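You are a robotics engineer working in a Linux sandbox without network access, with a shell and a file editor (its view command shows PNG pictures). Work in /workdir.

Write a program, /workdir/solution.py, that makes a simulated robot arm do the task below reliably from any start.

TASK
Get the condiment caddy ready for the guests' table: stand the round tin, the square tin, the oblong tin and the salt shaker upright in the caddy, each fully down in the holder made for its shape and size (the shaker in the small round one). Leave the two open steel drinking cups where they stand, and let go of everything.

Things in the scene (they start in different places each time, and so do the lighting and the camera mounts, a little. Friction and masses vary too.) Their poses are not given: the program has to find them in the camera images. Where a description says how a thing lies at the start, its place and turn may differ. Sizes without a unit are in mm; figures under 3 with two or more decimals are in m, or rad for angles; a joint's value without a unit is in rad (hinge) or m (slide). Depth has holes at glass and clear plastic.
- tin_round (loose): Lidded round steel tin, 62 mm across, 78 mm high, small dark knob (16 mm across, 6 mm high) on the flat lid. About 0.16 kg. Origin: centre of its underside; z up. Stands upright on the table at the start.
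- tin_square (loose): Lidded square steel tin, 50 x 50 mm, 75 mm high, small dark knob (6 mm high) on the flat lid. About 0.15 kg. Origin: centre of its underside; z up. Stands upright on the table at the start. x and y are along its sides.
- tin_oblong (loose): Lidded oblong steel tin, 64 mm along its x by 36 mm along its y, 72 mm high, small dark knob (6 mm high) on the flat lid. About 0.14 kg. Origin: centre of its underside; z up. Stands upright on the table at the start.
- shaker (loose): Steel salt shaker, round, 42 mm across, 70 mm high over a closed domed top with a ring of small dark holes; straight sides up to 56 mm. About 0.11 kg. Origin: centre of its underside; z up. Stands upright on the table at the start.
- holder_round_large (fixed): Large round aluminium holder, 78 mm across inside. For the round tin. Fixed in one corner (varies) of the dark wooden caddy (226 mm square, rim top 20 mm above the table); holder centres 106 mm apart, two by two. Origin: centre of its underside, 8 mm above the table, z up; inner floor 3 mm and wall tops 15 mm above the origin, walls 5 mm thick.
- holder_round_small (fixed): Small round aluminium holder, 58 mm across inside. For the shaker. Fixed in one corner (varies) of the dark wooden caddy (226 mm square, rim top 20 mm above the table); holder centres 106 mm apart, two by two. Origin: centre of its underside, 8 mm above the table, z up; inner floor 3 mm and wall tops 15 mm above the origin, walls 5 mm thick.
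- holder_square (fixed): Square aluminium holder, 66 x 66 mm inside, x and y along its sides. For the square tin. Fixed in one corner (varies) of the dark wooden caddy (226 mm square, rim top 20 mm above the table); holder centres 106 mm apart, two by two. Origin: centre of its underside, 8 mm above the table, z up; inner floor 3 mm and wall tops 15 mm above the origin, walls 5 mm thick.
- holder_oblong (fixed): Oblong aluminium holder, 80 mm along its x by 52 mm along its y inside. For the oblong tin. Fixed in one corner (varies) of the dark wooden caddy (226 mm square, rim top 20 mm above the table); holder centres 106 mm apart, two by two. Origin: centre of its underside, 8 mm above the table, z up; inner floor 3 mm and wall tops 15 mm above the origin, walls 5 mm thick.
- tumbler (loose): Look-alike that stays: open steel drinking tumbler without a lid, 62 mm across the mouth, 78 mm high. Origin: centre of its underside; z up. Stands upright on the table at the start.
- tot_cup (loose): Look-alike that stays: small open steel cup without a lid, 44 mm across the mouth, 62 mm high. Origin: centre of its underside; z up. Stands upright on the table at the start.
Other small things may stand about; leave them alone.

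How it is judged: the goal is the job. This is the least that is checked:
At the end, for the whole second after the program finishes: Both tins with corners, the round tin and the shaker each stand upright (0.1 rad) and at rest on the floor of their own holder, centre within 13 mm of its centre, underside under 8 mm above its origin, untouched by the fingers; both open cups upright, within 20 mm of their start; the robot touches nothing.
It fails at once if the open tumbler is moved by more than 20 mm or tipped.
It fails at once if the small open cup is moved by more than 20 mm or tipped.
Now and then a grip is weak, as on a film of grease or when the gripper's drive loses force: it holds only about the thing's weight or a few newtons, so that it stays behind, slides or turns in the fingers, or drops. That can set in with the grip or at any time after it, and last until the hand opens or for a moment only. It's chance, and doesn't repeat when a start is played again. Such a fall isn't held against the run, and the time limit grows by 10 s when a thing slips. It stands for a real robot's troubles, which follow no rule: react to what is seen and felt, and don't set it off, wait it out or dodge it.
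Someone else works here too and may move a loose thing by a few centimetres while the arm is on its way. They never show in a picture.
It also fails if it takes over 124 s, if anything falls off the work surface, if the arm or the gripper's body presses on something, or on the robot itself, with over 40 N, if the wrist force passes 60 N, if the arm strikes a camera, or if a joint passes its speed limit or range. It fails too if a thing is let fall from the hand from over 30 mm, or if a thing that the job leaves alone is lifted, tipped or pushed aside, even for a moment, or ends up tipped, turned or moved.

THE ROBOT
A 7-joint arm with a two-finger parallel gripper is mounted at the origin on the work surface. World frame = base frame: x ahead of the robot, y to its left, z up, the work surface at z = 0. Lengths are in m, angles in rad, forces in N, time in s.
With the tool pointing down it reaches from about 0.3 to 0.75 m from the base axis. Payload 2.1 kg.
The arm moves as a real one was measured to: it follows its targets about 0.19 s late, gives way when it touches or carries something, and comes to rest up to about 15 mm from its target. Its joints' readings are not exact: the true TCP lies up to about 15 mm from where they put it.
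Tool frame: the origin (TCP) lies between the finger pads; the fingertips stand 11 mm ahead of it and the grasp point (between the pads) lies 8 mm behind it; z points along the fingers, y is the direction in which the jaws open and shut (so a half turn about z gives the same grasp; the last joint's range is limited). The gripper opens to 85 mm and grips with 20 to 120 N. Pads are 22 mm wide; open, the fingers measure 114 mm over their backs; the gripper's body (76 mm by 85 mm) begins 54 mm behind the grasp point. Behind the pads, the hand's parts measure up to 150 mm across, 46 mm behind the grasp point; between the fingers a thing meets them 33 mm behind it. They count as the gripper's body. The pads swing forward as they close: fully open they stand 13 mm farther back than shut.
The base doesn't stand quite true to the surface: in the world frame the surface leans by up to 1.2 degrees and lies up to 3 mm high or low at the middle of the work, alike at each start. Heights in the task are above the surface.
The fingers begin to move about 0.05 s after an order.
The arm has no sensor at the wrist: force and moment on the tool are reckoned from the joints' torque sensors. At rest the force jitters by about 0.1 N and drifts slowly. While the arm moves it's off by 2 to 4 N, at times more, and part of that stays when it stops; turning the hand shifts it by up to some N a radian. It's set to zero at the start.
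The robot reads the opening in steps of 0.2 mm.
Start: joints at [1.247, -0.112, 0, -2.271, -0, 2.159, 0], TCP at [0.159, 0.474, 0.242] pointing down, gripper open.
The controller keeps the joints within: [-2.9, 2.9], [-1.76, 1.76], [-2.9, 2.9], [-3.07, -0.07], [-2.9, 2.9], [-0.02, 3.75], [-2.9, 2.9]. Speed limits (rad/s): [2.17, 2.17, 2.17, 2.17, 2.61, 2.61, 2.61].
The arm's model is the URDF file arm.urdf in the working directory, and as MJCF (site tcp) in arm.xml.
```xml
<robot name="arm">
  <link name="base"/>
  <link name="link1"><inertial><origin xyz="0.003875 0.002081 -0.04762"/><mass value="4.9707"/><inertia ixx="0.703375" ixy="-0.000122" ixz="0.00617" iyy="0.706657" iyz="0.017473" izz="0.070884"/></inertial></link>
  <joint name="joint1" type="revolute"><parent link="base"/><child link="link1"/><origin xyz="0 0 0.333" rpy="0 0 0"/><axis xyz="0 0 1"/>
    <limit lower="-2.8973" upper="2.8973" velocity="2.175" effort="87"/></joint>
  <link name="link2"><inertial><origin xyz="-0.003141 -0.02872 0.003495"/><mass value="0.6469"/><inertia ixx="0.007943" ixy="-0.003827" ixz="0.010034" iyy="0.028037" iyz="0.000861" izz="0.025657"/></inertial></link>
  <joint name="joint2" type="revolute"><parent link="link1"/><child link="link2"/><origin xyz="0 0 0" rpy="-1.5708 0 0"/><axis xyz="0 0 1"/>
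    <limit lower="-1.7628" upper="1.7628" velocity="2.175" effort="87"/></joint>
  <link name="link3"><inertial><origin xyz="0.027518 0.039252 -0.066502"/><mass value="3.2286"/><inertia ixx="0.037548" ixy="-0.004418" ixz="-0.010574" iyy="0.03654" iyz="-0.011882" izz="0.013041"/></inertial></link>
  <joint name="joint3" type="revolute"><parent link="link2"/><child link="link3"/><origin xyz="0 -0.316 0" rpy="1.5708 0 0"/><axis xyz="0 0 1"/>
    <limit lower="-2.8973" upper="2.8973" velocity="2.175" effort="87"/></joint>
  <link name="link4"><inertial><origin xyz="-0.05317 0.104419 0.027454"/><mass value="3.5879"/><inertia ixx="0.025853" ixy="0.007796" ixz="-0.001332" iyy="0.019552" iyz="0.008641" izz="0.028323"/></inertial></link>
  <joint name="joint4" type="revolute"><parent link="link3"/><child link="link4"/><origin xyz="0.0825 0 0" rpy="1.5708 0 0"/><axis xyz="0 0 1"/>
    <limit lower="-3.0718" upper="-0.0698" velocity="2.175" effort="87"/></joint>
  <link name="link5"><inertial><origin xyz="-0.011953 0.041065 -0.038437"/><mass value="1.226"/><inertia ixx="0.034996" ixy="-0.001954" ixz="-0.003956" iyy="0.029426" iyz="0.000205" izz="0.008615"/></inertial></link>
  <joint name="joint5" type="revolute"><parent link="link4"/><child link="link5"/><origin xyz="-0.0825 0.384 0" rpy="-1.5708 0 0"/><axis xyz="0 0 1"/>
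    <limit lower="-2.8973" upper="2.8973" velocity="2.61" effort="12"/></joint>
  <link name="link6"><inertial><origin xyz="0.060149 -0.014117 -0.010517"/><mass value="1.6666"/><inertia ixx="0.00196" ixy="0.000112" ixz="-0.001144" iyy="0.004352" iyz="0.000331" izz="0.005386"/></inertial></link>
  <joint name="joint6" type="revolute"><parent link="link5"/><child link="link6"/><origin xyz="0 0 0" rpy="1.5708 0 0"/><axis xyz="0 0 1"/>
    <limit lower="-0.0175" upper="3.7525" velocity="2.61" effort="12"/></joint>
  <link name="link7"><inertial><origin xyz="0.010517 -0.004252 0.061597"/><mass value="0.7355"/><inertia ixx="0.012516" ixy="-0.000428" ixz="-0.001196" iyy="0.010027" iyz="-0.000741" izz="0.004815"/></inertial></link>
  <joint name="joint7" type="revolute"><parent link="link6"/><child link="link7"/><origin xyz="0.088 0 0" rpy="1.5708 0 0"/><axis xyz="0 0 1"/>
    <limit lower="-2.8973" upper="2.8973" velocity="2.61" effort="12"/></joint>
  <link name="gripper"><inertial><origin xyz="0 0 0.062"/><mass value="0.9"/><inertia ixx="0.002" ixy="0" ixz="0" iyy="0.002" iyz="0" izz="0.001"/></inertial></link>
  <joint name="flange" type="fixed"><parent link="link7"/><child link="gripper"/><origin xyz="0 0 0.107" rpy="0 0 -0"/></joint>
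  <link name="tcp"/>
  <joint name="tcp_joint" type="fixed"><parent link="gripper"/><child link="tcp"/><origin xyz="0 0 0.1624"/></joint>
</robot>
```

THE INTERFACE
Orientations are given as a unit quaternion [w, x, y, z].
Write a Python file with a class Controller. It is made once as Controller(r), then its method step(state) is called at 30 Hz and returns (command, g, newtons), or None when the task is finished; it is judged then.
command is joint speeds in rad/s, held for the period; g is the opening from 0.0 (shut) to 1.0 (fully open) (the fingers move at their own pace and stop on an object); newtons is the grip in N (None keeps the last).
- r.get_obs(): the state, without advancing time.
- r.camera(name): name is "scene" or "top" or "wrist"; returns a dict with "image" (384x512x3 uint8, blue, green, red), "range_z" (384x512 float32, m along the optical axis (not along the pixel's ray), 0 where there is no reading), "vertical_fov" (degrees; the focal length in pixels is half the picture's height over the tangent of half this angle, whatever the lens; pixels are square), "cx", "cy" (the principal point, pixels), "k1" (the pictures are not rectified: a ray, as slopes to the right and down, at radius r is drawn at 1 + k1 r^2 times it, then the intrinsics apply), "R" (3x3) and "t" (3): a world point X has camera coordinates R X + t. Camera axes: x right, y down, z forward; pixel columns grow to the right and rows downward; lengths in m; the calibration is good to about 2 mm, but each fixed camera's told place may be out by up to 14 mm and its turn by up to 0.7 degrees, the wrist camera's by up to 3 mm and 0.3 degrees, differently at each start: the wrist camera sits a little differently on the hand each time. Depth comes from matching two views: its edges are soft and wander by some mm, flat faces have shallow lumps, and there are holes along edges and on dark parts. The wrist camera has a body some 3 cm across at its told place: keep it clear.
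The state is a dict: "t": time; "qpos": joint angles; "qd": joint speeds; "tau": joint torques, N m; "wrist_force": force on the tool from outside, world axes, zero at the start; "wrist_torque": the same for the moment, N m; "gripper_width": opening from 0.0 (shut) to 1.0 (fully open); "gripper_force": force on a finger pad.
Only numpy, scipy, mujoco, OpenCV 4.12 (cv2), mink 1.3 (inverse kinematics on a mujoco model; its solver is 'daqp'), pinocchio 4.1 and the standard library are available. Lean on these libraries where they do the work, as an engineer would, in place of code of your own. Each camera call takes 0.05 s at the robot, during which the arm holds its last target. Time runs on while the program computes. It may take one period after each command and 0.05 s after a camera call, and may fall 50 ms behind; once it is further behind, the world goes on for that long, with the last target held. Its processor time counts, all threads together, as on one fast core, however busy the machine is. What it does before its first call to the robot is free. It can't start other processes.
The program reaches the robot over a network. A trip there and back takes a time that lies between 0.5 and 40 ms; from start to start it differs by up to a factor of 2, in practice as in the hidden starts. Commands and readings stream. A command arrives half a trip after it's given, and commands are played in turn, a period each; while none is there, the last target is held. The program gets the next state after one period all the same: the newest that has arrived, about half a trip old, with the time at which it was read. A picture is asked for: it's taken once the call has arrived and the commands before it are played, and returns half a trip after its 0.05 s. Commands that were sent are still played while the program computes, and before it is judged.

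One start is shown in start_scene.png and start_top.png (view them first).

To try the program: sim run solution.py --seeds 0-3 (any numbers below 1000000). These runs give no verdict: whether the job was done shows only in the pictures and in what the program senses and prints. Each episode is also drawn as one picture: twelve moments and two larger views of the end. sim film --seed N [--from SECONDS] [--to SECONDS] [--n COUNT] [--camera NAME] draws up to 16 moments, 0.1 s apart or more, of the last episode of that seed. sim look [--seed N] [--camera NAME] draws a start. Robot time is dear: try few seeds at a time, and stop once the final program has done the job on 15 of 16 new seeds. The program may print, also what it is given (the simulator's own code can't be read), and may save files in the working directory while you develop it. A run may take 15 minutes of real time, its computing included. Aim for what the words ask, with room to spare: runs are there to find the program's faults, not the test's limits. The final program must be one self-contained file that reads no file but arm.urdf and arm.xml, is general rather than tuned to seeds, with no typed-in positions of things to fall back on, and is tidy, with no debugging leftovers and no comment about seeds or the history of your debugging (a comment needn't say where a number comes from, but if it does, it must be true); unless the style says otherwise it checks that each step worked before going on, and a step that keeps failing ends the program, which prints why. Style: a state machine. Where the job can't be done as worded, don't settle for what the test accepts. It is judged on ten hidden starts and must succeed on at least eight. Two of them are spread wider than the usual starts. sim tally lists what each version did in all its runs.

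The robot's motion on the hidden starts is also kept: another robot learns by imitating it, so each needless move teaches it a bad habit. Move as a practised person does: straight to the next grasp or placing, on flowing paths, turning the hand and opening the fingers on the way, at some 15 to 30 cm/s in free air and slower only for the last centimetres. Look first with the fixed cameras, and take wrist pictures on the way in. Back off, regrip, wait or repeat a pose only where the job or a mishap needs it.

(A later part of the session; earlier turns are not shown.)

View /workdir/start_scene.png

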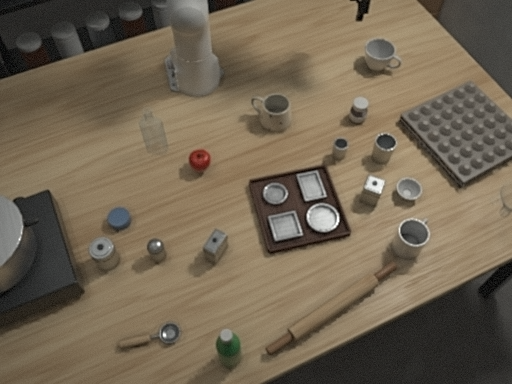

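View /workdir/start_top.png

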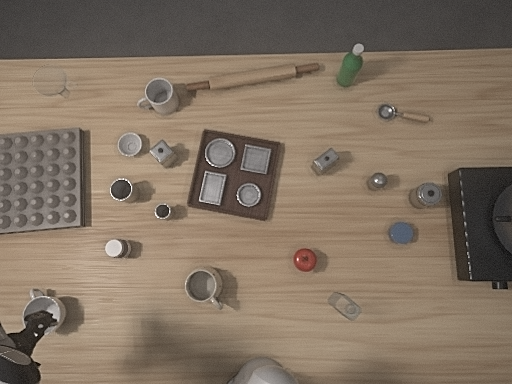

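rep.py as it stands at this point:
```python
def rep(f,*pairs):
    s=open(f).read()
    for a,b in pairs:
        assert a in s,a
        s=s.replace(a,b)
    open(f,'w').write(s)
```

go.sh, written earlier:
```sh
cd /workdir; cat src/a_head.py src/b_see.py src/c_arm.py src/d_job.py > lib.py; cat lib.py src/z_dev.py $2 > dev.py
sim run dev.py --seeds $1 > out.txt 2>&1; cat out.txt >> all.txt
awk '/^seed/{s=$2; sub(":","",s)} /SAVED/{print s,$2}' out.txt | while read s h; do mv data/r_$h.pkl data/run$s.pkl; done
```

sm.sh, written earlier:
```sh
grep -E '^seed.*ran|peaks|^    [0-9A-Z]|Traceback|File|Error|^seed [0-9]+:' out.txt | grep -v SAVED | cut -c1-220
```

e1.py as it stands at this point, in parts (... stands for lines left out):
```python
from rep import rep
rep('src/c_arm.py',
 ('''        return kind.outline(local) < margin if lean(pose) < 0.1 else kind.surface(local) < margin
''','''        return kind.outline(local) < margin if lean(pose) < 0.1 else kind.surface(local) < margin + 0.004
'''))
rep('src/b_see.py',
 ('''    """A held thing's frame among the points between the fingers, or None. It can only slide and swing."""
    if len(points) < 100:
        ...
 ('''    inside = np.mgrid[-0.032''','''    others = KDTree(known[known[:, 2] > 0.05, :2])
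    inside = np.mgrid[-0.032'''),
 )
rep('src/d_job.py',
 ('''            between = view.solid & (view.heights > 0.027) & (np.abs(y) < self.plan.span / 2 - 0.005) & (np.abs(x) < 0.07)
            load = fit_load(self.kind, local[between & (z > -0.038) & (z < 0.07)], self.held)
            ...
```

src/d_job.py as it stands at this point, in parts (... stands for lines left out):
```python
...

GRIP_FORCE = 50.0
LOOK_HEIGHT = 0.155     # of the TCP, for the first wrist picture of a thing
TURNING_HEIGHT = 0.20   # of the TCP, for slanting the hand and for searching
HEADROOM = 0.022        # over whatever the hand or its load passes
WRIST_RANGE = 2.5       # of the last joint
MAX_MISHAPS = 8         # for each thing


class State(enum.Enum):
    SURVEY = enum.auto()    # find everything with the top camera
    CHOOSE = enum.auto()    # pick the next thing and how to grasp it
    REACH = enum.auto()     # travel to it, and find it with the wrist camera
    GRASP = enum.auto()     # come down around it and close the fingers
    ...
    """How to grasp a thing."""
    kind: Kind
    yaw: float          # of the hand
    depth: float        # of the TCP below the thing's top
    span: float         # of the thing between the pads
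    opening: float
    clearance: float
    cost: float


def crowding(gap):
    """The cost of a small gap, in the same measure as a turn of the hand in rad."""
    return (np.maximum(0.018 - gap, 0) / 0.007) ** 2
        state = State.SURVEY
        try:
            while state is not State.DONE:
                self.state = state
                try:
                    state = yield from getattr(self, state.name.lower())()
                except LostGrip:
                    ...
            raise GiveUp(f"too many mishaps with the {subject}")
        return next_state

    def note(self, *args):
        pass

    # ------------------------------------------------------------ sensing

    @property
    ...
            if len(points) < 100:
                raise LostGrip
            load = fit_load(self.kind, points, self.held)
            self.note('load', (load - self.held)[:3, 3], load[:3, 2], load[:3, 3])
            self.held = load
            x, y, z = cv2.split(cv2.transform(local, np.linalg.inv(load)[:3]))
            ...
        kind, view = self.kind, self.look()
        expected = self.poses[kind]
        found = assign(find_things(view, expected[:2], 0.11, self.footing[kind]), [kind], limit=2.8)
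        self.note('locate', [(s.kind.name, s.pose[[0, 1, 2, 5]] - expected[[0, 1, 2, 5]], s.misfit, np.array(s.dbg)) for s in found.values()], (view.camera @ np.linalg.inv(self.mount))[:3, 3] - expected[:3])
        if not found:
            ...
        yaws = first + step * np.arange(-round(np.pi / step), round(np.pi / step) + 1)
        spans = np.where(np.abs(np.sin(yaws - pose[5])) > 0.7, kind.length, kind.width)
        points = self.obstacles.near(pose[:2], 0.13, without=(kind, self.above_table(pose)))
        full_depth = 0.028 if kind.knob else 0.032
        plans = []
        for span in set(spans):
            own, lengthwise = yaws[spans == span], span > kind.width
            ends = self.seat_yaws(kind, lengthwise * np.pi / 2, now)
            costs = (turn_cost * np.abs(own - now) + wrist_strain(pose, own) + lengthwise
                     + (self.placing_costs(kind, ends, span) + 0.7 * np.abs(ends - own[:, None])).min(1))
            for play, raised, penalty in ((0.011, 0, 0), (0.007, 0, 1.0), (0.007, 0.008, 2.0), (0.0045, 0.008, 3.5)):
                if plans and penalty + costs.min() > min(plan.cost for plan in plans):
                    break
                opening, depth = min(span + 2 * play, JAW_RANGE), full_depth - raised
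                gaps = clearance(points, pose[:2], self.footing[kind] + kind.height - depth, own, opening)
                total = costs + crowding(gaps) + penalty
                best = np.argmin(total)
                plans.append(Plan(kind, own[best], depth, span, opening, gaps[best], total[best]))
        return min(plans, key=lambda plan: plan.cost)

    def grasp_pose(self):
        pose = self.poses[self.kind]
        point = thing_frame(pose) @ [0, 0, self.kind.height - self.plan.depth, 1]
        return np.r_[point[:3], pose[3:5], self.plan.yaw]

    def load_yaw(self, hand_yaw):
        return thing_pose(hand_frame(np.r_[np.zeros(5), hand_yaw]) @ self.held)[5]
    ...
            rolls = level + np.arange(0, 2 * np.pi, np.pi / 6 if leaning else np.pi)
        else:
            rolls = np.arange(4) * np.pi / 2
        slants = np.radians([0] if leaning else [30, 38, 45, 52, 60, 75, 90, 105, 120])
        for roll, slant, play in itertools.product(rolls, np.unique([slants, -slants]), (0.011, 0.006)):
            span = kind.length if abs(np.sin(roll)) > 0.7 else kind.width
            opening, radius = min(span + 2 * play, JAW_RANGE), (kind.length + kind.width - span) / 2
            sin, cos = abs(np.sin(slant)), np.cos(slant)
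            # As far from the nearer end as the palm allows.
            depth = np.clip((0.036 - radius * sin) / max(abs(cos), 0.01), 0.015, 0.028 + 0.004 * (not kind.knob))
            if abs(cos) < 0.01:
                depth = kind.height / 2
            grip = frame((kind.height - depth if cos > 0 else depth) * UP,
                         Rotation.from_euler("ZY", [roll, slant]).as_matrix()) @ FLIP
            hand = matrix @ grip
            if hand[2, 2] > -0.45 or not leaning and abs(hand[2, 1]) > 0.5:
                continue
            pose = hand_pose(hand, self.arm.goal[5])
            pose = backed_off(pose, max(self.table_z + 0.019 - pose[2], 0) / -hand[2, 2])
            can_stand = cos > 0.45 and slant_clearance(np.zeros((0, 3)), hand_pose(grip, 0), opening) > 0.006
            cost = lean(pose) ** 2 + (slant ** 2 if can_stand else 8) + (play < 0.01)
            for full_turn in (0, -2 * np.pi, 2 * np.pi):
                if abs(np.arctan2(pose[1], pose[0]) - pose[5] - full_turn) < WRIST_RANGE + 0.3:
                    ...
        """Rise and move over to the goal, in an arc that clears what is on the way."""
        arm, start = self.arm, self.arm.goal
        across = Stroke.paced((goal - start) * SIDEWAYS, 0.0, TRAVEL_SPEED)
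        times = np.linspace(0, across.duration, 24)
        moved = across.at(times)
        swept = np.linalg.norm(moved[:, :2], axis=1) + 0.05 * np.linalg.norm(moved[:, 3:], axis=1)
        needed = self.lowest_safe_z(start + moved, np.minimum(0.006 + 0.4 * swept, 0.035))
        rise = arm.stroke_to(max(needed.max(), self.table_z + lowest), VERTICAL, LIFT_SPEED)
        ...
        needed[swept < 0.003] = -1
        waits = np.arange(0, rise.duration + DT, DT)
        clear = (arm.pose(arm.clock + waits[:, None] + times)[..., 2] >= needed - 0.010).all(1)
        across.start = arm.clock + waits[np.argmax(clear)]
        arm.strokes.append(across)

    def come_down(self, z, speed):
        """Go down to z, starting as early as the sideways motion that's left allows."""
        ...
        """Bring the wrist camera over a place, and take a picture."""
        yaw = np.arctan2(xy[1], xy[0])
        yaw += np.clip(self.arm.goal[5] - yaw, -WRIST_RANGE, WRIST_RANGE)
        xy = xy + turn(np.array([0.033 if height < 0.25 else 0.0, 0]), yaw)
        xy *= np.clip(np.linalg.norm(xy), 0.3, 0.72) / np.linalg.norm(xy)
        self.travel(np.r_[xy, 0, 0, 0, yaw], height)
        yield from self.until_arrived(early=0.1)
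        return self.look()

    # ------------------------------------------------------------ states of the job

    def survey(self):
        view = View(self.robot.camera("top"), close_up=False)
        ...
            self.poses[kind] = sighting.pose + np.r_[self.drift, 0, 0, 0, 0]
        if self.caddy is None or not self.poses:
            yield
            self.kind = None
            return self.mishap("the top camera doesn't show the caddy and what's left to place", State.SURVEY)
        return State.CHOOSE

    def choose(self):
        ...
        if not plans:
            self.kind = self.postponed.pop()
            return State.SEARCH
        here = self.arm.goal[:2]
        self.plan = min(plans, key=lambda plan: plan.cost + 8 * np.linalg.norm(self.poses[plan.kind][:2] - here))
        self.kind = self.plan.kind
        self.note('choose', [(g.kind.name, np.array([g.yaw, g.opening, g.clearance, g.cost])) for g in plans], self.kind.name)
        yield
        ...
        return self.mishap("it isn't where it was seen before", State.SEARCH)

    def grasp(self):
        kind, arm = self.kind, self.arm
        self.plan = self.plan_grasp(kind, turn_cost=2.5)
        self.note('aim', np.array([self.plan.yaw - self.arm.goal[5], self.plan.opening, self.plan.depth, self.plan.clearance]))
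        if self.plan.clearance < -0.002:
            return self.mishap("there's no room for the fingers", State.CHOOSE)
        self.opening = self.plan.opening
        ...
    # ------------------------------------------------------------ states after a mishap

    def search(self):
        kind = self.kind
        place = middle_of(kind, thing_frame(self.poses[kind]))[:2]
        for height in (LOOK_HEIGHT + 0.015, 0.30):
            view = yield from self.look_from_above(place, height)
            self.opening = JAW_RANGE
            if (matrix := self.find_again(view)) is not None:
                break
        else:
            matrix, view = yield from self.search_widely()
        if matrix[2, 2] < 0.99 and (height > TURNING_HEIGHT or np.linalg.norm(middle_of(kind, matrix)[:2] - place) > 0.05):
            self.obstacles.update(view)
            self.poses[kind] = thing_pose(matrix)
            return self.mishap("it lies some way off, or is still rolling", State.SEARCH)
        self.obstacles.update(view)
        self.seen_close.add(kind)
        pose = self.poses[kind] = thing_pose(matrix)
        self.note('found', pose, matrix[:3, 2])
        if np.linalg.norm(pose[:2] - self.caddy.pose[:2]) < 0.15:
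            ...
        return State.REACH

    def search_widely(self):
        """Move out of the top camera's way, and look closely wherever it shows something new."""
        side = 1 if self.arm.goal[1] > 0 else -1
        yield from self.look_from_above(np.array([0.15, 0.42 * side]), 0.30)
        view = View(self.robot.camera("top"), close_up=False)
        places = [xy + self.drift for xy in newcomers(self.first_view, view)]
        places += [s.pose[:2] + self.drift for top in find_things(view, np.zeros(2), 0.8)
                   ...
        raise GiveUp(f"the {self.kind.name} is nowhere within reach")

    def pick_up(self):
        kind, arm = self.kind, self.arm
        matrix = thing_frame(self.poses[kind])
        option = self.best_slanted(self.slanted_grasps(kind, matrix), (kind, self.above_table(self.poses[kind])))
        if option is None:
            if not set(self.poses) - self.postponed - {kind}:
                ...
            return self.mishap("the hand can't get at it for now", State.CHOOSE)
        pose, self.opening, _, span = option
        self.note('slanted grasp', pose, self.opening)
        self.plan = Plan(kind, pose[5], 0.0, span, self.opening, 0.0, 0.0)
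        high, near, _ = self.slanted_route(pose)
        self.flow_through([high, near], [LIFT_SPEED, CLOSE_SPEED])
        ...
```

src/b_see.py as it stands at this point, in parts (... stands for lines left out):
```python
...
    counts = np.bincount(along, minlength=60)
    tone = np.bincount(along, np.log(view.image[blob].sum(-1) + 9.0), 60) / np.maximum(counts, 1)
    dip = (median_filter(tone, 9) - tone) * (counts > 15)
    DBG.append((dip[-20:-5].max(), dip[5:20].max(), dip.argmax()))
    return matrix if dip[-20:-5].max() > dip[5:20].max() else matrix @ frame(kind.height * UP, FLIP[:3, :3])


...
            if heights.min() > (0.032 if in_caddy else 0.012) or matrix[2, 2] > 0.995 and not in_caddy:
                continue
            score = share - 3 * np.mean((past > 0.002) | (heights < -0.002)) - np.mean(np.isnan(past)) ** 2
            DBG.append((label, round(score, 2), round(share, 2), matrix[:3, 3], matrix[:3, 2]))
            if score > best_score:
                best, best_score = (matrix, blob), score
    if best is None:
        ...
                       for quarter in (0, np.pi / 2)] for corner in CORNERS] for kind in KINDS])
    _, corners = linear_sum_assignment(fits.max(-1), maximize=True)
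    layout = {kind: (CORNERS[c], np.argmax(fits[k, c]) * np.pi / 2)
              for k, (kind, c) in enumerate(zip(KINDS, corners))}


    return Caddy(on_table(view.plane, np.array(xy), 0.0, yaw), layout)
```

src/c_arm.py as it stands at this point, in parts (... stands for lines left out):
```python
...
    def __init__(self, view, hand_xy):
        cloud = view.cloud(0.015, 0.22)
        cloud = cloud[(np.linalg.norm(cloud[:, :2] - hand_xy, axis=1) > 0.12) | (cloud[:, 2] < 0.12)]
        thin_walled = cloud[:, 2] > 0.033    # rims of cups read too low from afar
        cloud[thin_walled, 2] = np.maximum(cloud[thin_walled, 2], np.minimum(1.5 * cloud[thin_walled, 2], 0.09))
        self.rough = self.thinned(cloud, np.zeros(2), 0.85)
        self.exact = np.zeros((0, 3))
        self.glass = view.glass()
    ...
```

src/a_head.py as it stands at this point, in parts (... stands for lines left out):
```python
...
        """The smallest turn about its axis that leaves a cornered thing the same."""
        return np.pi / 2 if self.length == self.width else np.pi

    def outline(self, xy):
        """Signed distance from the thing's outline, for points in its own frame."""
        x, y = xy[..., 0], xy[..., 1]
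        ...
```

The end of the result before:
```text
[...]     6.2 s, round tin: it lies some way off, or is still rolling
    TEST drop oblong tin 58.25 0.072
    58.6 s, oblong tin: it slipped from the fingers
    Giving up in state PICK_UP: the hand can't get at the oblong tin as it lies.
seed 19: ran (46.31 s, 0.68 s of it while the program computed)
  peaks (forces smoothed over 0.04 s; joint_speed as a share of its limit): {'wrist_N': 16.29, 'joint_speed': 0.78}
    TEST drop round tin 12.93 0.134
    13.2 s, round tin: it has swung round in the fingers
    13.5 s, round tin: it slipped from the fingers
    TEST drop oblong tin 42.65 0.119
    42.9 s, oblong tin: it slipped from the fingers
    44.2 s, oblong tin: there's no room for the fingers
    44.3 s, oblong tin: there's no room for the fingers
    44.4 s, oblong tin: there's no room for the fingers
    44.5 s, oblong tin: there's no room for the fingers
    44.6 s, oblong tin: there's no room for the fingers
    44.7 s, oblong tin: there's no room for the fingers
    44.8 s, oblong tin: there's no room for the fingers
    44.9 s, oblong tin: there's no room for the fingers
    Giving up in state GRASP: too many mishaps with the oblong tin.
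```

```bash
cd /workdir; cat pc.py; awk '/^seed 18/,0' out.txt | grep -vE "load|caddy" | awk '/TEST drop oblong/{c=14} c&&c--' | cut -c1-250; python3 pc.py 18:59.6 19:43.9
```

View /workdir/a.png

```text
from rp import *
ims=[]
for a in sys.argv[1:]:
    s,t=a.split(':'); c,v,pics,j=at(s,float(t)); im=v.image.copy(); cv2.putText(im,a,(5,20),0,.6,(0,0,255)); ims.append(im)
ims+=[ims[0]*0]*(-len(ims)%3); cv2.imwrite('a.png',np.vstack([np.hstack(ims[i:i+3]) for i in range(0,len(ims),3)]))
    TEST drop oblong tin 58.25 0.072
    58.6 s, oblong tin: it slipped from the fingers
      59.18 found [ 0.5212 -0.1188  0.039   1.3507  0.2109  0.0985] [ 0.1511 -0.9676  0.2023]
      59.18 seated oblong tin [-0.006   0.0192  0.0209  1.3636  0.2235] 0.2867227185168044
      59.18 slanted options 0 []
    Giving up in state PICK_UP: the hand can't get at the oblong tin as it lies.
    SAVED 61ebc9
seed 19: ran (46.31 s, 0.68 s of it while the program computed)
  peaks (forces smoothed over 0.04 s; joint_speed as a share of its limit): {'wrist_N': 16.29, 'joint_speed': 0.78}
  printed:
      0.00 choose [('round tin', array([-0.8474,  0.084 ,  0.0156,  1.6691])), ('square tin', array([1.2566, 0.064 , 0.0045, 5.0489])), ('oblong tin', array([1.5708, 0.078 , 0.0168, 3.7462])), ('shaker', array([-0.3238,  0.064 ,  0.0154,  1.2477]))] 
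      1.06 locate [('square tin', array([ 0.0031, -0.0122,  0.0189, -0.0349]), 0.80427915, array([  0.7213, 200.8615,  -0.0635], dtype=float32))] [-0.087   0.0335  0.1903]
      1.06 aim [-1.6057  0.072   0.028   0.0302]
      2.86 locate [('square tin', array([-0.0041, -0.001 , -0.0021,  0.    ]), 1.0114306, array([  0.6115, 252.8396,  -0.0187], dtype=float32))] [-0.0031  0.0027  0.1339]
    TEST drop oblong tin 42.65 0.119
    42.9 s, oblong tin: it slipped from the fingers
      43.42 found [ 0.5651 -0.0595  0.0135 -0.0069 -0.0182  2.4371] [-0.0182  0.0069  0.9998]
      43.42 seated oblong tin [-0.0239  0.0699 -0.0039  0.0077 -0.0097] -0.500280390081282
      44.18 locate [('oblong tin', array([0.0005, 0.0045, 0.0006, 0.0064]), 2.2659759088429503, array([  0.2867, 403.8868,  -1.7363]))] [ 0.01   -0.0377  0.1629]
      44.18 aim [ 0.0064  0.045   0.02   -0.0055]
    44.2 s, oblong tin: there's no room for the fingers
      44.18 choose [('oblong tin', array([-0.6981,  0.045 , -0.0055, 20.087 ]))] oblong tin
      44.28 locate [('oblong tin', array([ 0.0004, -0.0004,  0.0002,  0.    ]), 1.8059677196130979, array([  0.3896, 304.3305,  -1.6879]))] [ 0.0068 -0.0333  0.1601]
      44.28 aim [ 0.      0.05    0.02   -0.0071]
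    44.3 s, oblong tin: there's no room for the fingers
      44.28 choose [('oblong tin', array([-0.6981,  0.05  , -0.0071, 19.6517]))] oblong tin
      44.38 locate [('oblong tin', array([ 0.0004, -0.0002,  0.0001,  0.    ]), 1.8482378850129701, array([  0.4106, 304.6855,  -1.7455]))] [ 0.0041 -0.0265  0.1581]
      44.38 aim [ 0.      0.045   0.02   -0.0049]
```

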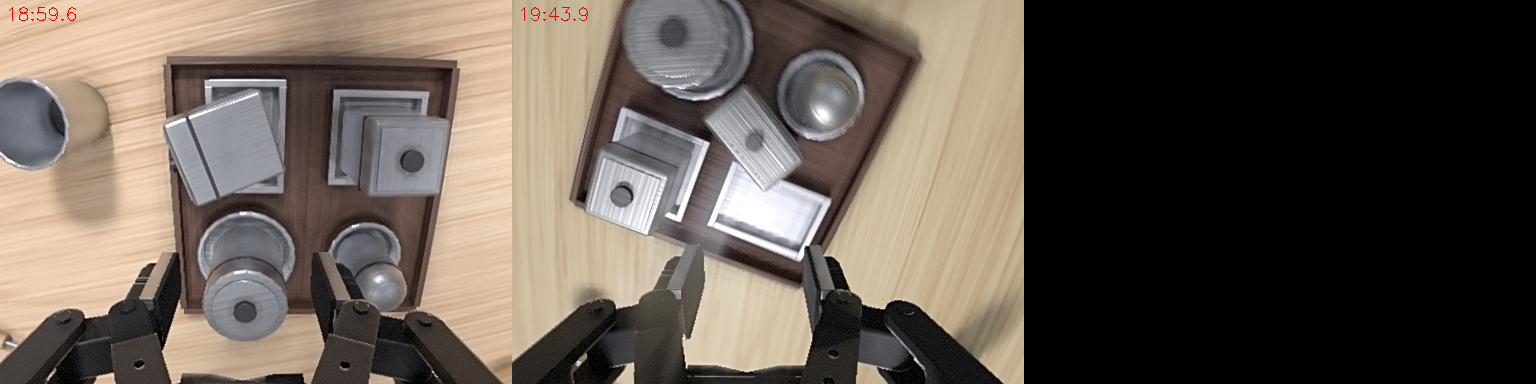

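```bash
cd /workdir; cat > e2.py <<'EOF'
from rep import rep
rep('src/d_job.py',
 ('''    depth: float        # of the TCP below the thing's top
    span: float         # of the thing between the pads
    opening: float
    clearance: float
    cost: float
''','''    span: float         # of the thing between the pads
    opening: float
    depth: float = 0.0  # of the TCP below the thing's top
    aside: float = 0.0  # of the TCP from the thing's axis, along the pads
    clearance: float = 0.0
    cost: float = 0.0
'''),
 ('''MAX_MISHAPS = 8         # for each thing
''','''MAX_MISHAPS = 8         # for each thing

# Grasps from the most to the least comfortable: play on each side, raised by, aside, cost.
GRASP_STYLES = ((0.011, 0, 0, 0), (0.007, 0, 0, 1.0), (0.007, 0.008, 0, 2.0), (0.0045, 0.008, 0, 3.5),
                (0.005, 0.008, 0.02, 7.0), (0.005, 0.008, -0.02, 7.0))
'''),
 ('''            for play, raised, penalty in ((0.011, 0, 0), (0.007, 0, 1.0), (0.007, 0.008, 2.0), (0.0045, 0.008, 3.5)):
''','''            flat_side = 0.0 if kind.round else (kind.length + kind.width - span) / 2 - 0.010
            for play, raised, aside, penalty in GRASP_STYLES:
'''),
 ('''                gaps = clearance(points, pose[:2], self.footing[kind] + kind.height - depth, own, opening)
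''','''                aside = np.clip(aside, -flat_side, flat_side)
                places = pose[:2] + turn(np.array([aside, 0]), own)
                gaps = clearance(points, places, self.footing[kind] + kind.height - depth, own, opening)
'''),
 ('Plan(kind, own[best], depth, span, opening, gaps[best], total[best])','Plan(kind, own[best], span, opening, depth, aside, gaps[best], total[best])'),
 ('Plan(kind, pose[5], 0.0, span, self.opening, 0.0, 0.0)','Plan(kind, pose[5], span, self.opening)'),
 ('''        return np.r_[point[:3], pose[3:5], self.plan.yaw]
''','''        point[:2] += turn(np.array([self.plan.aside, 0]), self.plan.yaw)
        return np.r_[point[:3], pose[3:5], self.plan.yaw]
'''),
 ('''        for roll, slant, play in itertools.product(rolls, np.unique([slants, -slants]), (0.011, 0.006)):
''','''        styles = ((0.011, 0, 0), (0.006, 0, 1.0), (0.006, 0.008, 4.0))    # play, drawn back by, cost
        for roll, slant, (play, back, penalty) in itertools.product(rolls, np.unique([slants, -slants]), styles):
'''),
 ('''            pose = backed_off(pose, max(self.table_z + 0.019 - pose[2], 0) / -hand[2, 2])
''','''            pose = backed_off(pose, max((self.table_z + 0.019 - pose[2]) / -hand[2, 2], back))
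'''),
 ('+ (play < 0.01)','+ penalty'),
)
EOF
python3 e2.py; bash go.sh 18-21 src/y_drop.py; bash sm.sh; bash go.sh 10-13 src/y_lay.py; bash sm.sh
```

```text
seed 18: ran (53.07 s, 0.43 s of it while the program computed)
  peaks (forces smoothed over 0.04 s; joint_speed as a share of its limit): {'wrist_N': 16.3, 'joint_speed': 0.76}; upsets: ['tin_round was moved 35 mm at 1.6 s']
    TEST drop round tin 5.03 0.287
    5.4 s, round tin: it slipped from the fingers
    TEST drop oblong tin 22.73 0.072
    23.1 s, oblong tin: it slipped from the fingers
    All four things stand in their holders.
seed 19: ran (51.88 s, 0.67 s of it while the program computed)
  peaks (forces smoothed over 0.04 s; joint_speed as a share of its limit): {'wrist_N': 16.93, 'joint_speed': 0.78}
    TEST drop round tin 13.09 0.134
    13.4 s, round tin: it has swung round in the fingers
    13.6 s, round tin: it slipped from the fingers
    TEST drop oblong tin 42.96 0.119
    43.2 s, oblong tin: it slipped from the fingers
    All four things stand in their holders.
seed 20: ran (91.83 s, 1.48 s of it while the program computed)
  peaks (forces smoothed over 0.04 s; joint_speed as a share of its limit): {'wrist_N': 13.26, 'joint_speed': 0.8}; upsets: ['tin_round was moved 26 mm at 5.3 s']
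    TEST drop round tin 11.62 0.059
    12.0 s, round tin: it slipped from the fingers
    12.5 s, round tin: it lies some way off, or is still rolling
    13.3 s, round tin: it lies some way off, or is still rolling
    TEST drop shaker 49.97 0.084
    50.5 s, shaker: it slipped from the fingers
    51.5 s, shaker: it lies some way off, or is still rolling
    All four things stand in their holders.
seed 21: ran (52.11 s, 0.45 s of it while the program computed)
  peaks (forces smoothed over 0.04 s; joint_speed as a share of its limit): {'wrist_N': 12.76, 'joint_speed': 0.8}
    TEST drop round tin 4.26 0.285
    4.6 s, round tin: it slipped from the fingers
    TEST drop square tin 14.39 0.077
    14.8 s, square tin: it slipped from the fingers
    All four things stand in their holders.
seed 10: ran (65.15 s, 0.71 s of it while the program computed)
  peaks (forces smoothed over 0.04 s; joint_speed as a share of its limit): {'wrist_N': 14.73, 'joint_speed': 0.78}
    TEST lay round tin
    23.1 s, round tin: test
    TEST lay oblong tin
    62.3 s, oblong tin: test
    62.8 s, oblong tin: it lies some way off, or is still rolling
    Giving up in state PICK_UP: the hand can't get at the oblong tin as it lies.
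seed 11: ran (92.67 s, 0.97 s of it while the program computed)
  peaks (forces smoothed over 0.04 s; joint_speed as a share of its limit): {'wrist_N': 11.76, 'joint_speed': 0.8}
    TEST lay round tin
    7.8 s, round tin: test
    TEST lay shaker
    45.2 s, shaker: test
    All four things stand in their holders.
seed 12: ran (56.68 s, 0.47 s of it while the program computed)
  peaks (forces smoothed over 0.04 s; joint_speed as a share of its limit): {'wrist_N': 13.53, 'joint_speed': 0.81}
    TEST lay oblong tin
    8.0 s, oblong tin: test
    TEST lay round tin
    34.6 s, round tin: test
    All four things stand in their holders.
seed 13: ran (94.03 s, 0.81 s of it while the program computed)
  peaks (forces smoothed over 0.04 s; joint_speed as a share of its limit): {'wrist_N': 12.17, 'joint_speed': 0.81}; upsets: ['tin_round was moved 32 mm at 5.3 s']
    TEST lay round tin
    14.4 s, round tin: test
    14.9 s, round tin: it lies some way off, or is still rolling
    TEST lay shaker
    52.9 s, shaker: test
    53.5 s, shaker: it lies some way off, or is still rolling
    All four things stand in their holders.
```

```bash
cd /workdir; cat > e3.py <<'EOF'
from rep import rep
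rep('src/a_head.py', ('import os\n',''))
rep('src/b_see.py', ('''
DBG = []
''',''),
 ('''    DBG.append((dip[-20:-5].max(), dip[5:20].max(), dip.argmax()))
''',''),
 ('''            DBG.append((label, round(score, 2), round(share, 2), matrix[:3, 3], matrix[:3, 2]))
''',''),
 ('''enumerate(zip(KINDS, corners))}


''','''enumerate(zip(KINDS, corners))}
'''))
rep('src/d_job.py',
 ('''        kind = self.kind
        place = middle_of(kind, thing_frame(self.poses[kind]))[:2]
        for height in (LOOK_HEIGHT + 0.015, 0.30):
            view = yield from self.look_from_above(place, height)
            self.opening = JAW_RANGE
            if (matrix := self.find_again(view)) is not None:
                break
        else:
            matrix, view = yield from self.search_widely()
        if matrix[2, 2] < 0.99 and (height > TURNING_HEIGHT or np.linalg.norm(middle_of(kind, matrix)[:2] - place) > 0.05):
            self.obstacles.update(view)
            self.poses[kind] = thing_pose(matrix)
            return self.mishap("it lies some way off, or is still rolling", State.SEARCH)
        self.obstacles.update(view)
        self.seen_close.add(kind)
        pose = self.poses[kind] = thing_pose(matrix)
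''','''        kind = self.kind
        place = middle_of(kind, thing_frame(self.poses[kind]))[:2]
        view = yield from self.look_from_above(place, LOOK_HEIGHT + 0.015)
        self.opening, matrix = JAW_RANGE, self.find_again(view)
        close_by = matrix is not None and np.linalg.norm(middle_of(kind, matrix)[:2] - place) < 0.05
        if matrix is None:
            view = yield from self.look_from_above(place, SEARCH_HEIGHT)
            matrix = self.find_again(view)
        if matrix is None:
            matrix, view = yield from self.search_widely()
        self.obstacles.update(view)
        self.seen_close.add(kind)
        pose = self.poses[kind] = thing_pose(matrix)
        if matrix[2, 2] < 0.99 and not close_by:
            return self.mishap("it lies some way off, or is still rolling", State.SEARCH)
'''),
 ('''TURNING_HEIGHT = 0.20   # of the TCP, for slanting the hand and for searching
''','''TURNING_HEIGHT = 0.20   # of the TCP, for slanting the hand
SEARCH_HEIGHT = 0.30    # of the TCP, for a wide wrist picture
'''),
 ('0.42 * side]), 0.30)','0.42 * side]), SEARCH_HEIGHT)'),
 ('0.033 if height < 0.25 else 0.0','0.033 if height < SEARCH_HEIGHT else 0.0'),
)
EOF
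python3 e3.py
cat > mk.py <<'EOF'
import re
s=''.join(open(f'src/{n}.py').read() for n in ('a_head','b_see','c_arm','d_job'))
s=s.replace('''    def note(self, *args):
        pass

''','').replace('                self.state = state\n','')
s=''.join(l for l in s.splitlines(True) if 'self.note(' not in l and not re.search(r'\.dbg = ',l))
s=re.sub(r'\n{4,}','\n\n\n',s).rstrip()+'\n'
open('solution.py','w').write(s)
EOF
python3 mk.py; wc solution.py; awk 'length>110{print NR": "$0}' solution.py; python3 -m pyflakes solution.py; grep -n -iE "dbg|note|seed" solution.py; sed -n '/^def match_outline/,/area_scale, height/p' solution.py
```

```text
 1595  9159 79289 solution.py
804:         cloud[thin_walled, 2] = np.maximum(cloud[thin_walled, 2], np.minimum(1.5 * cloud[thin_walled, 2], 0.09))
823:             hidden = [view.sample(view.hidden, points[None, :, :2], height, outside=1)[0] for height in (0.02, 0.08)]
855:     local = turn((points[None, :, :2] - poses[:, None, :2]).astype(np.float32), -poses[:, 5:].astype(np.float32))
1033:             between = (np.abs(y) < self.plan.span / 2 - 0.005) & (np.abs(x) < 0.07) & (z > -0.038) & (z < 0.07)
1170:         return next((option for _, option in ranked[:60] if self.arm.can_follow(self.slanted_route(option[0]))), None)
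1186:         for roll, slant, (play, back, penalty) in itertools.product(rolls, np.unique([slants, -slants]), styles):
1191:             depth = np.clip((0.036 - radius * sin) / max(abs(cos), 0.01), 0.015, 0.028 + 0.004 * (not kind.knob))
1216:             frames = [(thing_frame(np.r_[xy, self.table_z, 0, 0, yaw]), 0.0) for yaw in np.arange(12) * np.pi / 6]
1315:         """Follow the plan down to its end or to until_z. Returns False, stopping, if the hand meets something."""
1317:         yield from self.until(lambda: self.arm.clock >= end or self.arm.hand()[2, 3] < until_z or self.push > rest + 9)
1389:         self.plan = min(plans, key=lambda plan: plan.cost + 8 * np.linalg.norm(self.poses[plan.kind][:2] - here))
1547:         option = self.best_slanted(self.slanted_grasps(kind, matrix), (kind, self.above_table(self.poses[kind])))
1569:         self.flow_through([high if lean(pose) < 0.5 else np.r_[pose[:2], high[2:]]] if gripped else [near, high],
1584:         self.flow_through([np.r_[pose[:2], arm.goal[2], pose[3:]], pose + 0.04 * VERTICAL], [LIFT_SPEED, CLOSE_SPEED])
solution.py:1545:15: local variable 'arm' is assigned to but never used
1013:        """Note how the camera sits on the resting hand. The open fingers show its sideways error."""
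1324:        """Close on the thing and note how it sits. Returns whether the fingers stopped at its width."""
def match_outline(kind, evidence):
    """The yaw at which the thing's top fits the evidence best, and the area left unexplained."""
    _, parts = cv2.connectedComponents((evidence > 0).astype(np.uint8), connectivity=4)
    own = np.isin(parts, parts[PATCH_RADIUS < 0.012]) & (evidence > 0)
    yaws, templates = top_templates(kind)
    overlap = templates @ evidence.ravel()
    return yaws[np.argmax(overlap)], (evidence[own].sum() - overlap.max()) * PATCH_STEP ** 2


def sight(view, xy, top, footing):
    """A Sighting for each kind that a closed top might be, if it stands at the height footing."""
    near = view.close_up
    if abs(np.median(warmth(patch_colours(view, xy, top))[PATCH_RADIUS < 0.014])) > 0.15:
        return []
    area_scale, height_scale = (250e-6, 0.0022) if near else (300e-6, 0.004)
```

```bash
cd /workdir; cat t2.py | head -30; cat > t5.py <<'EOF'
import pickle,numpy as np
from solution import *
P=[];C=[]
for s in range(32):
    d=pickle.load(open(f'data/s{s}.pkl','rb'))
    shot=d['top'] if isinstance(d,dict) else None
    v=View(shot,False)
    a=assign(find_things(v,np.zeros(2),.8),list(KINDS),8.)
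    P+=[x.pose[:2] for x in a.values()]; C.append(find_caddy(v).pose[[0,1,5]])
P=np.array(P);C=np.array(C)
print(P.min(0),P.max(0),np.linalg.norm(P,axis=1).min(),np.linalg.norm(P,axis=1).max(),C.min(0),C.max(0))
s=np.array([.159,.474]); print(min(np.linalg.norm(np.linspace(s,p,50),axis=1).min() for p in P))
arm=Arm(); cfg=mink.Configuration(arm.model,np.array([0,-.112,0,-2.271,0,2.159,0]))
for z in (.155,.1,.05):
  for r in (.35,.3,.27,.24,.21,.18):
    arm.solve(cfg,np.r_[r,0,z,0,0,0],30); print(z,r,np.round(cfg.q,2),np.abs(arm.reach_task.compute_error(cfg)).max().round(4))
# top camera footprint
for px in ((0,0),(0,511),(383,0),(383,511)): print(v.points[px], v.valid[px])
EOF
python3 t5.py
```

```text
from per import *
import pickle,time
np.set_printoptions(precision=2,suppress=True,linewidth=200)
ims=[]
def draw(v,im,kind,pose,h,col,grow=0):
    g=square_grid(.06,.0005); e=abs(kind.outline(g)-grow)<.0002; xy=turn(g[e],pose[5])+pose[:2]
    U=np.dstack(np.meshgrid(np.arange(512.),np.arange(384.))).astype('f4')
    p=v.sample(U,xy[None],h,0,cv2.INTER_LINEAR)[0]*2+.5
    im[np.clip(p[:,1].round().astype(int),0,767),np.clip(p[:,0].round().astype(int),0,1023)]=col
COL=dict(zip(KINDS,[(0,0,255),(0,255,0),(255,0,0),(0,255,255)]))
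if __name__=='__main__':
  for i in range(32):
    D=pickle.load(open(f'data/s{i}.pkl','rb')); t=time.time(); v=View(D['top'],False); print(i,end=' ')
    c=find_caddy(v); t1=time.time(); F=find_things(v,np.zeros(2),.8); t2=time.time()
    im=cv2.resize(v.image,None,fx=2,fy=2)
    A=assign(F,KINDS,15); tot=sum(s.misfit for s in A.values()); out=''
    for k in KINDS:
        if k not in A: out+=' MISSING'; continue
        s=A[k]; B=assign([[x for x in f if x is not s] for f in F],KINDS,15); mg=sum(x.misfit for x in B.values())+15*(4-len(B))-tot
        out+=' | %.1f m%.1f %.2f %4.0f %4.1f'%(s.misfit,mg,*s.dbg)
        draw(v,im,k,s.pose,k.height,COL[k]); draw(v,im,k,c.seat(k),.023,COL[k],.013)
    print(out)
    ims.append(im[200:580,150:900])
  print(t1-t,t2-t1)
  for n,o in (('a',0),('b',15)): cv2.imwrite(n+'.png',np.vstack([np.hstack(ims[o+i*3:o+i*3+3]) for i in range(5)]))
[ 0.3156333  -0.44955104] [0.69703902 0.44184863] 0.41900621139750027 0.7309682681198278 [ 0.49140306 -0.10870034 -0.23561945] [0.66336591 0.12670034 0.23561945]
0.24921064585239083
0.155 0.35 [-0.   -0.43 -0.   -2.84 -0.    2.41 -0.  ] 0.0
0.155 0.3 [-0.   -0.62  0.   -2.98 -0.    2.36 -0.  ] 0.0
0.155 0.27 [ 0.62 -0.91 -0.76 -2.99 -0.68  2.11  0.5 ] 0.008
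0.155 0.24 [ 1.03 -1.68 -1.14 -2.99 -1.16  1.39  0.89] 0.0084
0.155 0.21 [ 1.03 -1.68 -1.08 -2.99 -1.08  1.37  0.9 ] 0.0306
0.155 0.18 [ 1.02 -1.68 -1.01 -2.99 -1.    1.34  0.89] 0.0511
0.1 0.35 [-0.   -0.26 -0.   -2.88 -0.    2.61  0.  ] 0.0
0.1 0.3 [ 0.   -0.4  -0.   -2.99 -0.    2.58  0.  ] 0.0104
0.1 0.27 [ 0.91 -1.02 -1.21 -2.99 -1.12  2.06  0.75] 0.0084
0.1 0.24 [ 1.05 -1.68 -1.39 -2.99 -1.39  1.42  0.9 ] 0.0239
0.1 0.21 [ 1.05 -1.68 -1.36 -2.99 -1.34  1.4   0.91] 0.0488
0.1 0.18 [ 1.05 -1.68 -1.32 -2.99 -1.28  1.37  0.91] 0.0732
0.05 0.35 [-0.   -0.08 -0.   -2.88 -0.    2.8   0.  ] 0.0
0.05 0.3 [ 0.   -0.17 -0.   -2.99 -0.    2.81  0.  ] 0.0123
0.05 0.27 [ 0.07 -0.17 -0.08 -2.99 -0.04  2.78  0.03] 0.0373
0.05 0.24 [ 0.78  0.15 -0.89 -2.68 -2.82  3.53  2.74] 0.0073
0.05 0.21 [ 0.93  0.12 -1.05 -2.76 -2.82  3.49  2.71] 0.0128
0.05 0.18 [ 1.03  0.09 -1.17 -2.84 -2.82  3.44  2.69] 0.0205
[ 1.6690785  1.2915797 -0.7205601] True
[ 1.7873808  -1.4147741  -0.77505654] True
[0.15068077 0.3600007  0.5420073 ] True
[ 0.02513993 -0.7390715  -0.01436865] True
```

```bash
cd /workdir; cat > e4.py <<'EOF'
from rep import rep
rep('src/c_arm.py',
 ('''        thin_walled = cloud[:, 2] > 0.033    # rims of cups read too low from afar
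        cloud[thin_walled, 2] = np.maximum(cloud[thin_walled, 2], np.minimum(1.5 * cloud[thin_walled, 2], 0.09))
''','''        rims = (cloud[:, 2] > 0.033) & (cloud[:, 2] < 0.09)     # thin walls read too low from afar
        cloud[rims, 2] = np.minimum(1.5 * cloud[rims, 2], 0.09)
'''),
 ('''            hidden = [view.sample(view.hidden, points[None, :, :2], height, outside=1)[0] for height in (0.02, 0.08)]
            return points[(hidden[0] | hidden[1]) > 0]
''','''            low, high = (view.sample(view.hidden, points[None, :, :2], height, outside=1)[0]
                         for height in (0.02, 0.08))
            return points[(low | high) > 0]
'''),
 ('''    local = turn((points[None, :, :2] - poses[:, None, :2]).astype(np.float32), -poses[:, 5:].astype(np.float32))
''','''    points, poses = points.astype(np.float32), poses.astype(np.float32)
    local = turn(points[None, :, :2] - poses[:, None, :2], -poses[:, 5:])
'''))
rep('src/d_job.py',
 ('''WRIST_RANGE = 2.5 ''','''INNER_RADIUS = 0.39     # paths bow outwards so that their middle is this far from the base
CONTACT_FORCE = 9.0     # more than the force reading errs by while the arm moves
WRIST_RANGE = 2.5 '''),
 ('''        times = np.linspace(0, across.duration, 24)
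        moved = across.at(times)
''','''        middle, half = start[:2] + across.change[:2] / 2, across.duration / 2
        nearest = min(INNER_RADIUS, np.linalg.norm(start[:2]), np.linalg.norm(goal[:2]))
        bow = np.r_[middle * max(nearest / np.linalg.norm(middle) - 1, 0), np.zeros(4)]
        strokes = [across, Stroke(bow, 0.0, half), Stroke(-bow, half, half)]
        times = np.linspace(0, across.duration, 24)
        moved = sum(stroke.at(times) for stroke in strokes)
'''),
 ('''        across.start = arm.clock + waits[np.argmax(clear)]
        arm.strokes.append(across)
''','''        for stroke in strokes:
            stroke.start += arm.clock + waits[np.argmax(clear)]
        arm.strokes += strokes
'''),
 ('np.clip(np.linalg.norm(xy), 0.3, 0.72)','np.clip(np.linalg.norm(xy), 0.33, 0.72)'),
 ('''            between = (np.abs(y) < self.plan.span / 2 - 0.005) & (np.abs(x) < 0.07) & (z > -0.038) & (z < 0.07)
            points = local[between & view.solid & (view.heights > 0.027)]
''','''            between = (np.abs(y) < self.plan.span / 2 - 0.005) & (np.abs(x) < 0.07)
            points = local[between & (z > -0.038) & (z < 0.07) & view.solid & (view.heights > 0.027)]
'''),
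 ('''        return next((option for _, option in ranked[:60] if self.arm.can_follow(self.slanted_route(option[0]))), None)
''','''        for _, option in ranked[:60]:
            if self.arm.can_follow(self.slanted_route(option[0])):
                return option
        return None
'''),
 ('''        slants = np.radians([0] if leaning else [30, 38, 45, 52, 60, 75, 90, 105, 120])
''','''        slants = np.radians([0] if leaning else np.outer([-1, 1], [30, 38, 45, 52, 60, 75, 90, 105, 120]))
'''),
 ('np.unique([slants, -slants])','slants.ravel()'),
 ('''            # As far from the nearer end as the palm allows.
            depth = np.clip((0.036 - radius * sin) / max(abs(cos), 0.01), 0.015, 0.028 + 0.004 * (not kind.knob))
            if abs(cos) < 0.01:
                depth = kind.height / 2
''','''            depth = kind.height / 2
            if abs(cos) > 0.01:     # as far from the nearer end as the palm allows
                depth = np.clip((0.036 - radius * sin) / abs(cos), 0.015, kind.grasp_depth)
'''),
 ('''        full_depth = 0.028 if kind.knob else 0.032
''',''),
 ('full_depth - raised','kind.grasp_depth - raised'),
 ('''            frames = [(thing_frame(np.r_[xy, self.table_z, 0, 0, yaw]), 0.0) for yaw in np.arange(12) * np.pi / 6]
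''','''            frames = [(thing_frame(np.r_[xy, self.table_z, 0, 0, yaw]), 0.0)
                      for yaw in np.arange(12) * np.pi / 6]
'''),
 ('''        """Follow the plan down to its end or to until_z. Returns False, stopping, if the hand meets something."""
        rest, end = self.push, self.arm.end + Arm.DELAY + Arm.LAG - 0.13
        yield from self.until(lambda: self.arm.clock >= end or self.arm.hand()[2, 3] < until_z or self.push > rest + 9)
        if self.push > rest + 9:
            self.arm.halt()
''','''        """Follow the plan down to its end or to until_z. Stops and returns False on meeting something."""
        arm = self.arm
        limit, end = self.push + CONTACT_FORCE, arm.end + Arm.DELAY
        yield from self.until(lambda: arm.clock >= end or arm.hand()[2, 3] < until_z or self.push > limit)
        if self.push > limit:
            arm.halt()
'''),
 ('''        here = self.arm.goal[:2]
        self.plan = min(plans, key=lambda plan: plan.cost + 8 * np.linalg.norm(self.poses[plan.kind][:2] - here))
''','''        distances = {kind: np.linalg.norm((pose - self.arm.goal)[:2]) for kind, pose in self.poses.items()}
        self.plan = min(plans, key=lambda plan: plan.cost + 8 * distances[plan.kind])
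'''),
 ('''        kind, arm = self.kind, self.arm
        matrix = thing_frame(self.poses[kind])
        option = self.best_slanted(self.slanted_grasps(kind, matrix), (kind, self.above_table(self.poses[kind])))
''','''        kind = self.kind
        matrix, itself = thing_frame(self.poses[kind]), (kind, self.above_table(self.poses[kind]))
        option = self.best_slanted(self.slanted_grasps(kind, matrix), without=itself)
'''),
 ('''        self.flow_through([high if lean(pose) < 0.5 else np.r_[pose[:2], high[2:]]] if gripped else [near, high],
                          [LIFT_SPEED] * 2)
''','''        lifted = high if lean(pose) < 0.5 else np.r_[pose[:2], high[2:]]
        self.flow_through([lifted] if gripped else [near, high], [LIFT_SPEED] * 2)
'''),
 ('''        self.flow_through([np.r_[pose[:2], arm.goal[2], pose[3:]], pose + 0.04 * VERTICAL], [LIFT_SPEED, CLOSE_SPEED])
''','''        above = np.r_[pose[:2], arm.goal[2], pose[3:]]
        self.flow_through([above, pose + 0.04 * VERTICAL], [LIFT_SPEED, CLOSE_SPEED])
'''),
 ('''            yield
            self.kind = None
            return self.mishap("the top''','''            self.kind = None
            yield from self.clear_top_view()
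            return self.mishap("the top'''),
 ('''        side = 1 if self.arm.goal[1] > 0 else -1
        yield from self.look_from_above(np.array([0.15, 0.42 * side]), SEARCH_HEIGHT)
''','''        yield from self.clear_top_view()
'''),
 ('''        """Move out of the top camera's way, and look closely wherever it shows something new."""''',
  '''        """Look closely wherever the top camera shows something new."""'''),
 ('''    # ------------------------------------------------------------ states of the job
''','''    def clear_top_view(self):
        """Swing the arm to the nearer side, out of the top camera's way."""
        yield from self.look_from_above(np.array([0.15, np.copysign(0.42, self.arm.goal[1])]), SEARCH_HEIGHT)

    # ------------------------------------------------------------ states of the job
'''),
)
rep('src/a_head.py',('''    def outline(self, xy):''','''    @property
    def grasp_depth(self):
        """How far below its top the TCP goes, with room between the top and the palm."""
        return 0.028 if self.knob else 0.032

    def outline(self, xy):'''))
EOF
python3 e4.py; python3 mk.py; awk 'length>110{print NR": "$0}' solution.py; python3 -m pyflakes solution.py; bash go.sh 20-25; bash sm.sh; grep -E "seated" out.txt | cut -c1-120 | head -60
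```

```text
seed 20: ran (32.91 s, 0.08 s of it while the program computed)
  peaks (forces smoothed over 0.04 s; joint_speed as a share of its limit): {'wrist_N': 14.34, 'joint_speed': 0.5}; upsets: ['tin_round was moved 26 mm at 5.2 s']
    23.6 s, oblong tin: it slipped from the fingers
    All four things stand in their holders.
seed 21: ran (31.81 s, 0.22 s of it while the program computed)
  peaks (forces smoothed over 0.04 s; joint_speed as a share of its limit): {'wrist_N': 15.42, 'joint_speed': 0.42}
    All four things stand in their holders.
seed 22: ran (32.51 s, 0.24 s of it while the program computed)
  peaks (forces smoothed over 0.04 s; joint_speed as a share of its limit): {'wrist_N': 16.4, 'joint_speed': 0.45}
    All four things stand in their holders.
seed 23: ran (30.52 s, 0.36 s of it while the program computed)
  peaks (forces smoothed over 0.04 s; joint_speed as a share of its limit): {'wrist_N': 10.9, 'joint_speed': 0.73}; upsets: ['tin_round was moved 27 mm at 5.2 s']
    All four things stand in their holders.
seed 24: ran (31.0 s, 0.15 s of it while the program computed)
  peaks (forces smoothed over 0.04 s; joint_speed as a share of its limit): {'wrist_N': 12.14, 'joint_speed': 0.66}; upsets: ['tin_round was moved 35 mm at 1.8 s']
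    All four things stand in their holders.
seed 25: ran (31.19 s, 0.28 s of it while the program computed)
  peaks (forces smoothed over 0.04 s; joint_speed as a share of its limit): {'wrist_N': 17.35, 'joint_speed': 0.52}
    All four things stand in their holders.
      6.88 seated square tin [ 0.0033 -0.002   0.0029  0.0037 -0.0098] 0.0018352369763787735
      13.31 seated round tin [ 0.0029 -0.0009  0.0012  0.0001 -0.0133] -0.0
      19.21 seated shaker [-0.0003 -0.0014  0.0001  0.0085 -0.0072] -0.0
      24.47 seated oblong tin [-0.0313 -0.306  -0.0161 -0.0116  0.023 ] 0.5207956545362107
      29.93 seated oblong tin [ 0.0011 -0.0004  0.0023  0.0118  0.0073] 0.004086147892399694
      31.53 seated round tin [ 0.0029 -0.0043  0.0011 -0.0134  0.0067] 0.0
      31.53 seated square tin [ 0.0023 -0.0049  0.0028  0.0051 -0.0032] 0.011019024162950863
      31.53 seated oblong tin [ 0.0026 -0.0049  0.003  -0.0512 -0.0004] 0.026869613479431287
      31.53 seated shaker [-0.001  -0.0023  0.0002  0.0401  0.0149] 0.0
      6.36 seated round tin [ 0.0031 -0.0002  0.0015  0.0017 -0.0152] 0.0
      12.96 seated square tin [ 0.0022 -0.0011  0.0022 -0.0005 -0.0104] 0.007782930080996842
      20.55 seated shaker [ 0.0003 -0.0008 -0.0004  0.0265  0.023 ] -0.0
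      28.72 seated oblong tin [ 0.0015  0.0005  0.002  -0.0074 -0.0001] -0.0059608911722115465
      30.35 seated round tin [ 0.0048 -0.0016  0.0013 -0.0035 -0.0043] -0.0
      30.35 seated square tin [ 0.0029 -0.0033  0.003  -0.0012  0.0025] 0.017449932192181272
      30.35 seated oblong tin [ 0.0038 -0.0011  0.0027 -0.0039  0.0003] 0.011001071039497656
      30.35 seated shaker [ 0.0006 -0.0017  0.      0.03    0.0413] 0.0
      7.41 seated square tin [ 0.0024 -0.0008  0.0017 -0.0052 -0.0078] 0.013466567862088663
      15.02 seated round tin [ 0.0008 -0.0013  0.0007  0.0178  0.0022] 0.0
      21.52 seated oblong tin [-0.0008 -0.001   0.0019 -0.0136 -0.0063] 0.006797613400423508
      29.36 seated shaker [ 0.0016  0.0005 -0.0004  0.0218 -0.0133] -0.0
      31.03 seated round tin [ 0.0021 -0.003   0.0009  0.008   0.0031] 0.0
      31.03 seated square tin [ 0.0006 -0.0031  0.0026 -0.0086 -0.0035] 0.05848520566250626
      31.03 seated oblong tin [ 0.0006 -0.0023  0.0024 -0.0217 -0.0065] 0.033808682479116836
      31.03 seated shaker [ 0.0029 -0.0046 -0.0005 -0.0471 -0.0137] 0.0
      6.83 seated shaker [ 0.0025  0.0006  0.0003  0.0209 -0.0141] -0.0
      12.58 seated round tin [ 0.0013  0.0003  0.0018  0.0019 -0.0058] -0.0
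      21.04 seated square tin [ 0.001   0.0001  0.0031  0.0123 -0.0088] 0.003752122545627401
      27.43 seated oblong tin [ 0.0024 -0.0004  0.0032 -0.0058  0.0084] -0.008002626975875948
      29.03 seated round tin [ 0.002  -0.0014  0.0012  0.0091  0.0039] 0.0
      29.03 seated square tin [ 0.0029  0.0004  0.0032 -0.0007 -0.0046] 0.02632423337239853
      29.03 seated oblong tin [ 0.0037 -0.0033  0.0032  0.0019  0.0017] -0.042488954933734835
      29.03 seated shaker [ 0.0016 -0.0026  0.0003 -0.016   0.0183] -0.0
      7.21 seated shaker [ 0.003   0.0004  0.0006  0.004  -0.0403] 0.0
      13.88 seated square tin [ 0.0011  0.0003  0.0029  0.0076 -0.0034] -0.017359838385296866
      20.18 seated round tin [ 0.0022  0.0001  0.0015  0.0036 -0.0105] -0.0
      28.02 seated oblong tin [-0.0006 -0.001   0.0022 -0.011   0.0012] 0.0002224138606430337
      29.62 seated round tin [ 0.003  -0.0011  0.0013  0.0009 -0.0251] -0.0
      29.62 seated square tin [ 0.0015 -0.001   0.0027 -0.0087 -0.006 ] -0.021087802717639992
      29.62 seated oblong tin [-0.001  -0.0025  0.0031 -0.019  -0.0012] 0.010122389075769345
      29.62 seated shaker [ 0.0002 -0.002   0.0003  0.0135  0.0264] 0.0
      7.28 seated shaker [ 0.0016  0.0001 -0.0003  0.0306 -0.0063] -0.0
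      14.04 seated round tin [ 0.0012 -0.0018  0.0008  0.0153  0.0075] -0.0
      20.92 seated square tin [ 0.0013 -0.0001  0.0013 -0.0163  0.0137] 0.001306327916485328
      28.22 seated oblong tin [ 0.0023 -0.0012  0.002  -0.0024  0.009 ] 5.4810935151472506e-05
      29.82 seated round tin [ 0.0012 -0.0032  0.001  -0.017  -0.0082] -0.0
      29.82 seated square tin [ 0.0007 -0.0014  0.0024  0.0037  0.011 ] -0.0017434861120144696
      29.82 seated oblong tin [ 0.0032 -0.0037  0.0024 -0.0078  0.0002] 0.00983175432337724
      29.82 seated shaker [ 0.     -0.0042 -0.0004 -0.0267  0.0517] -0.0
```

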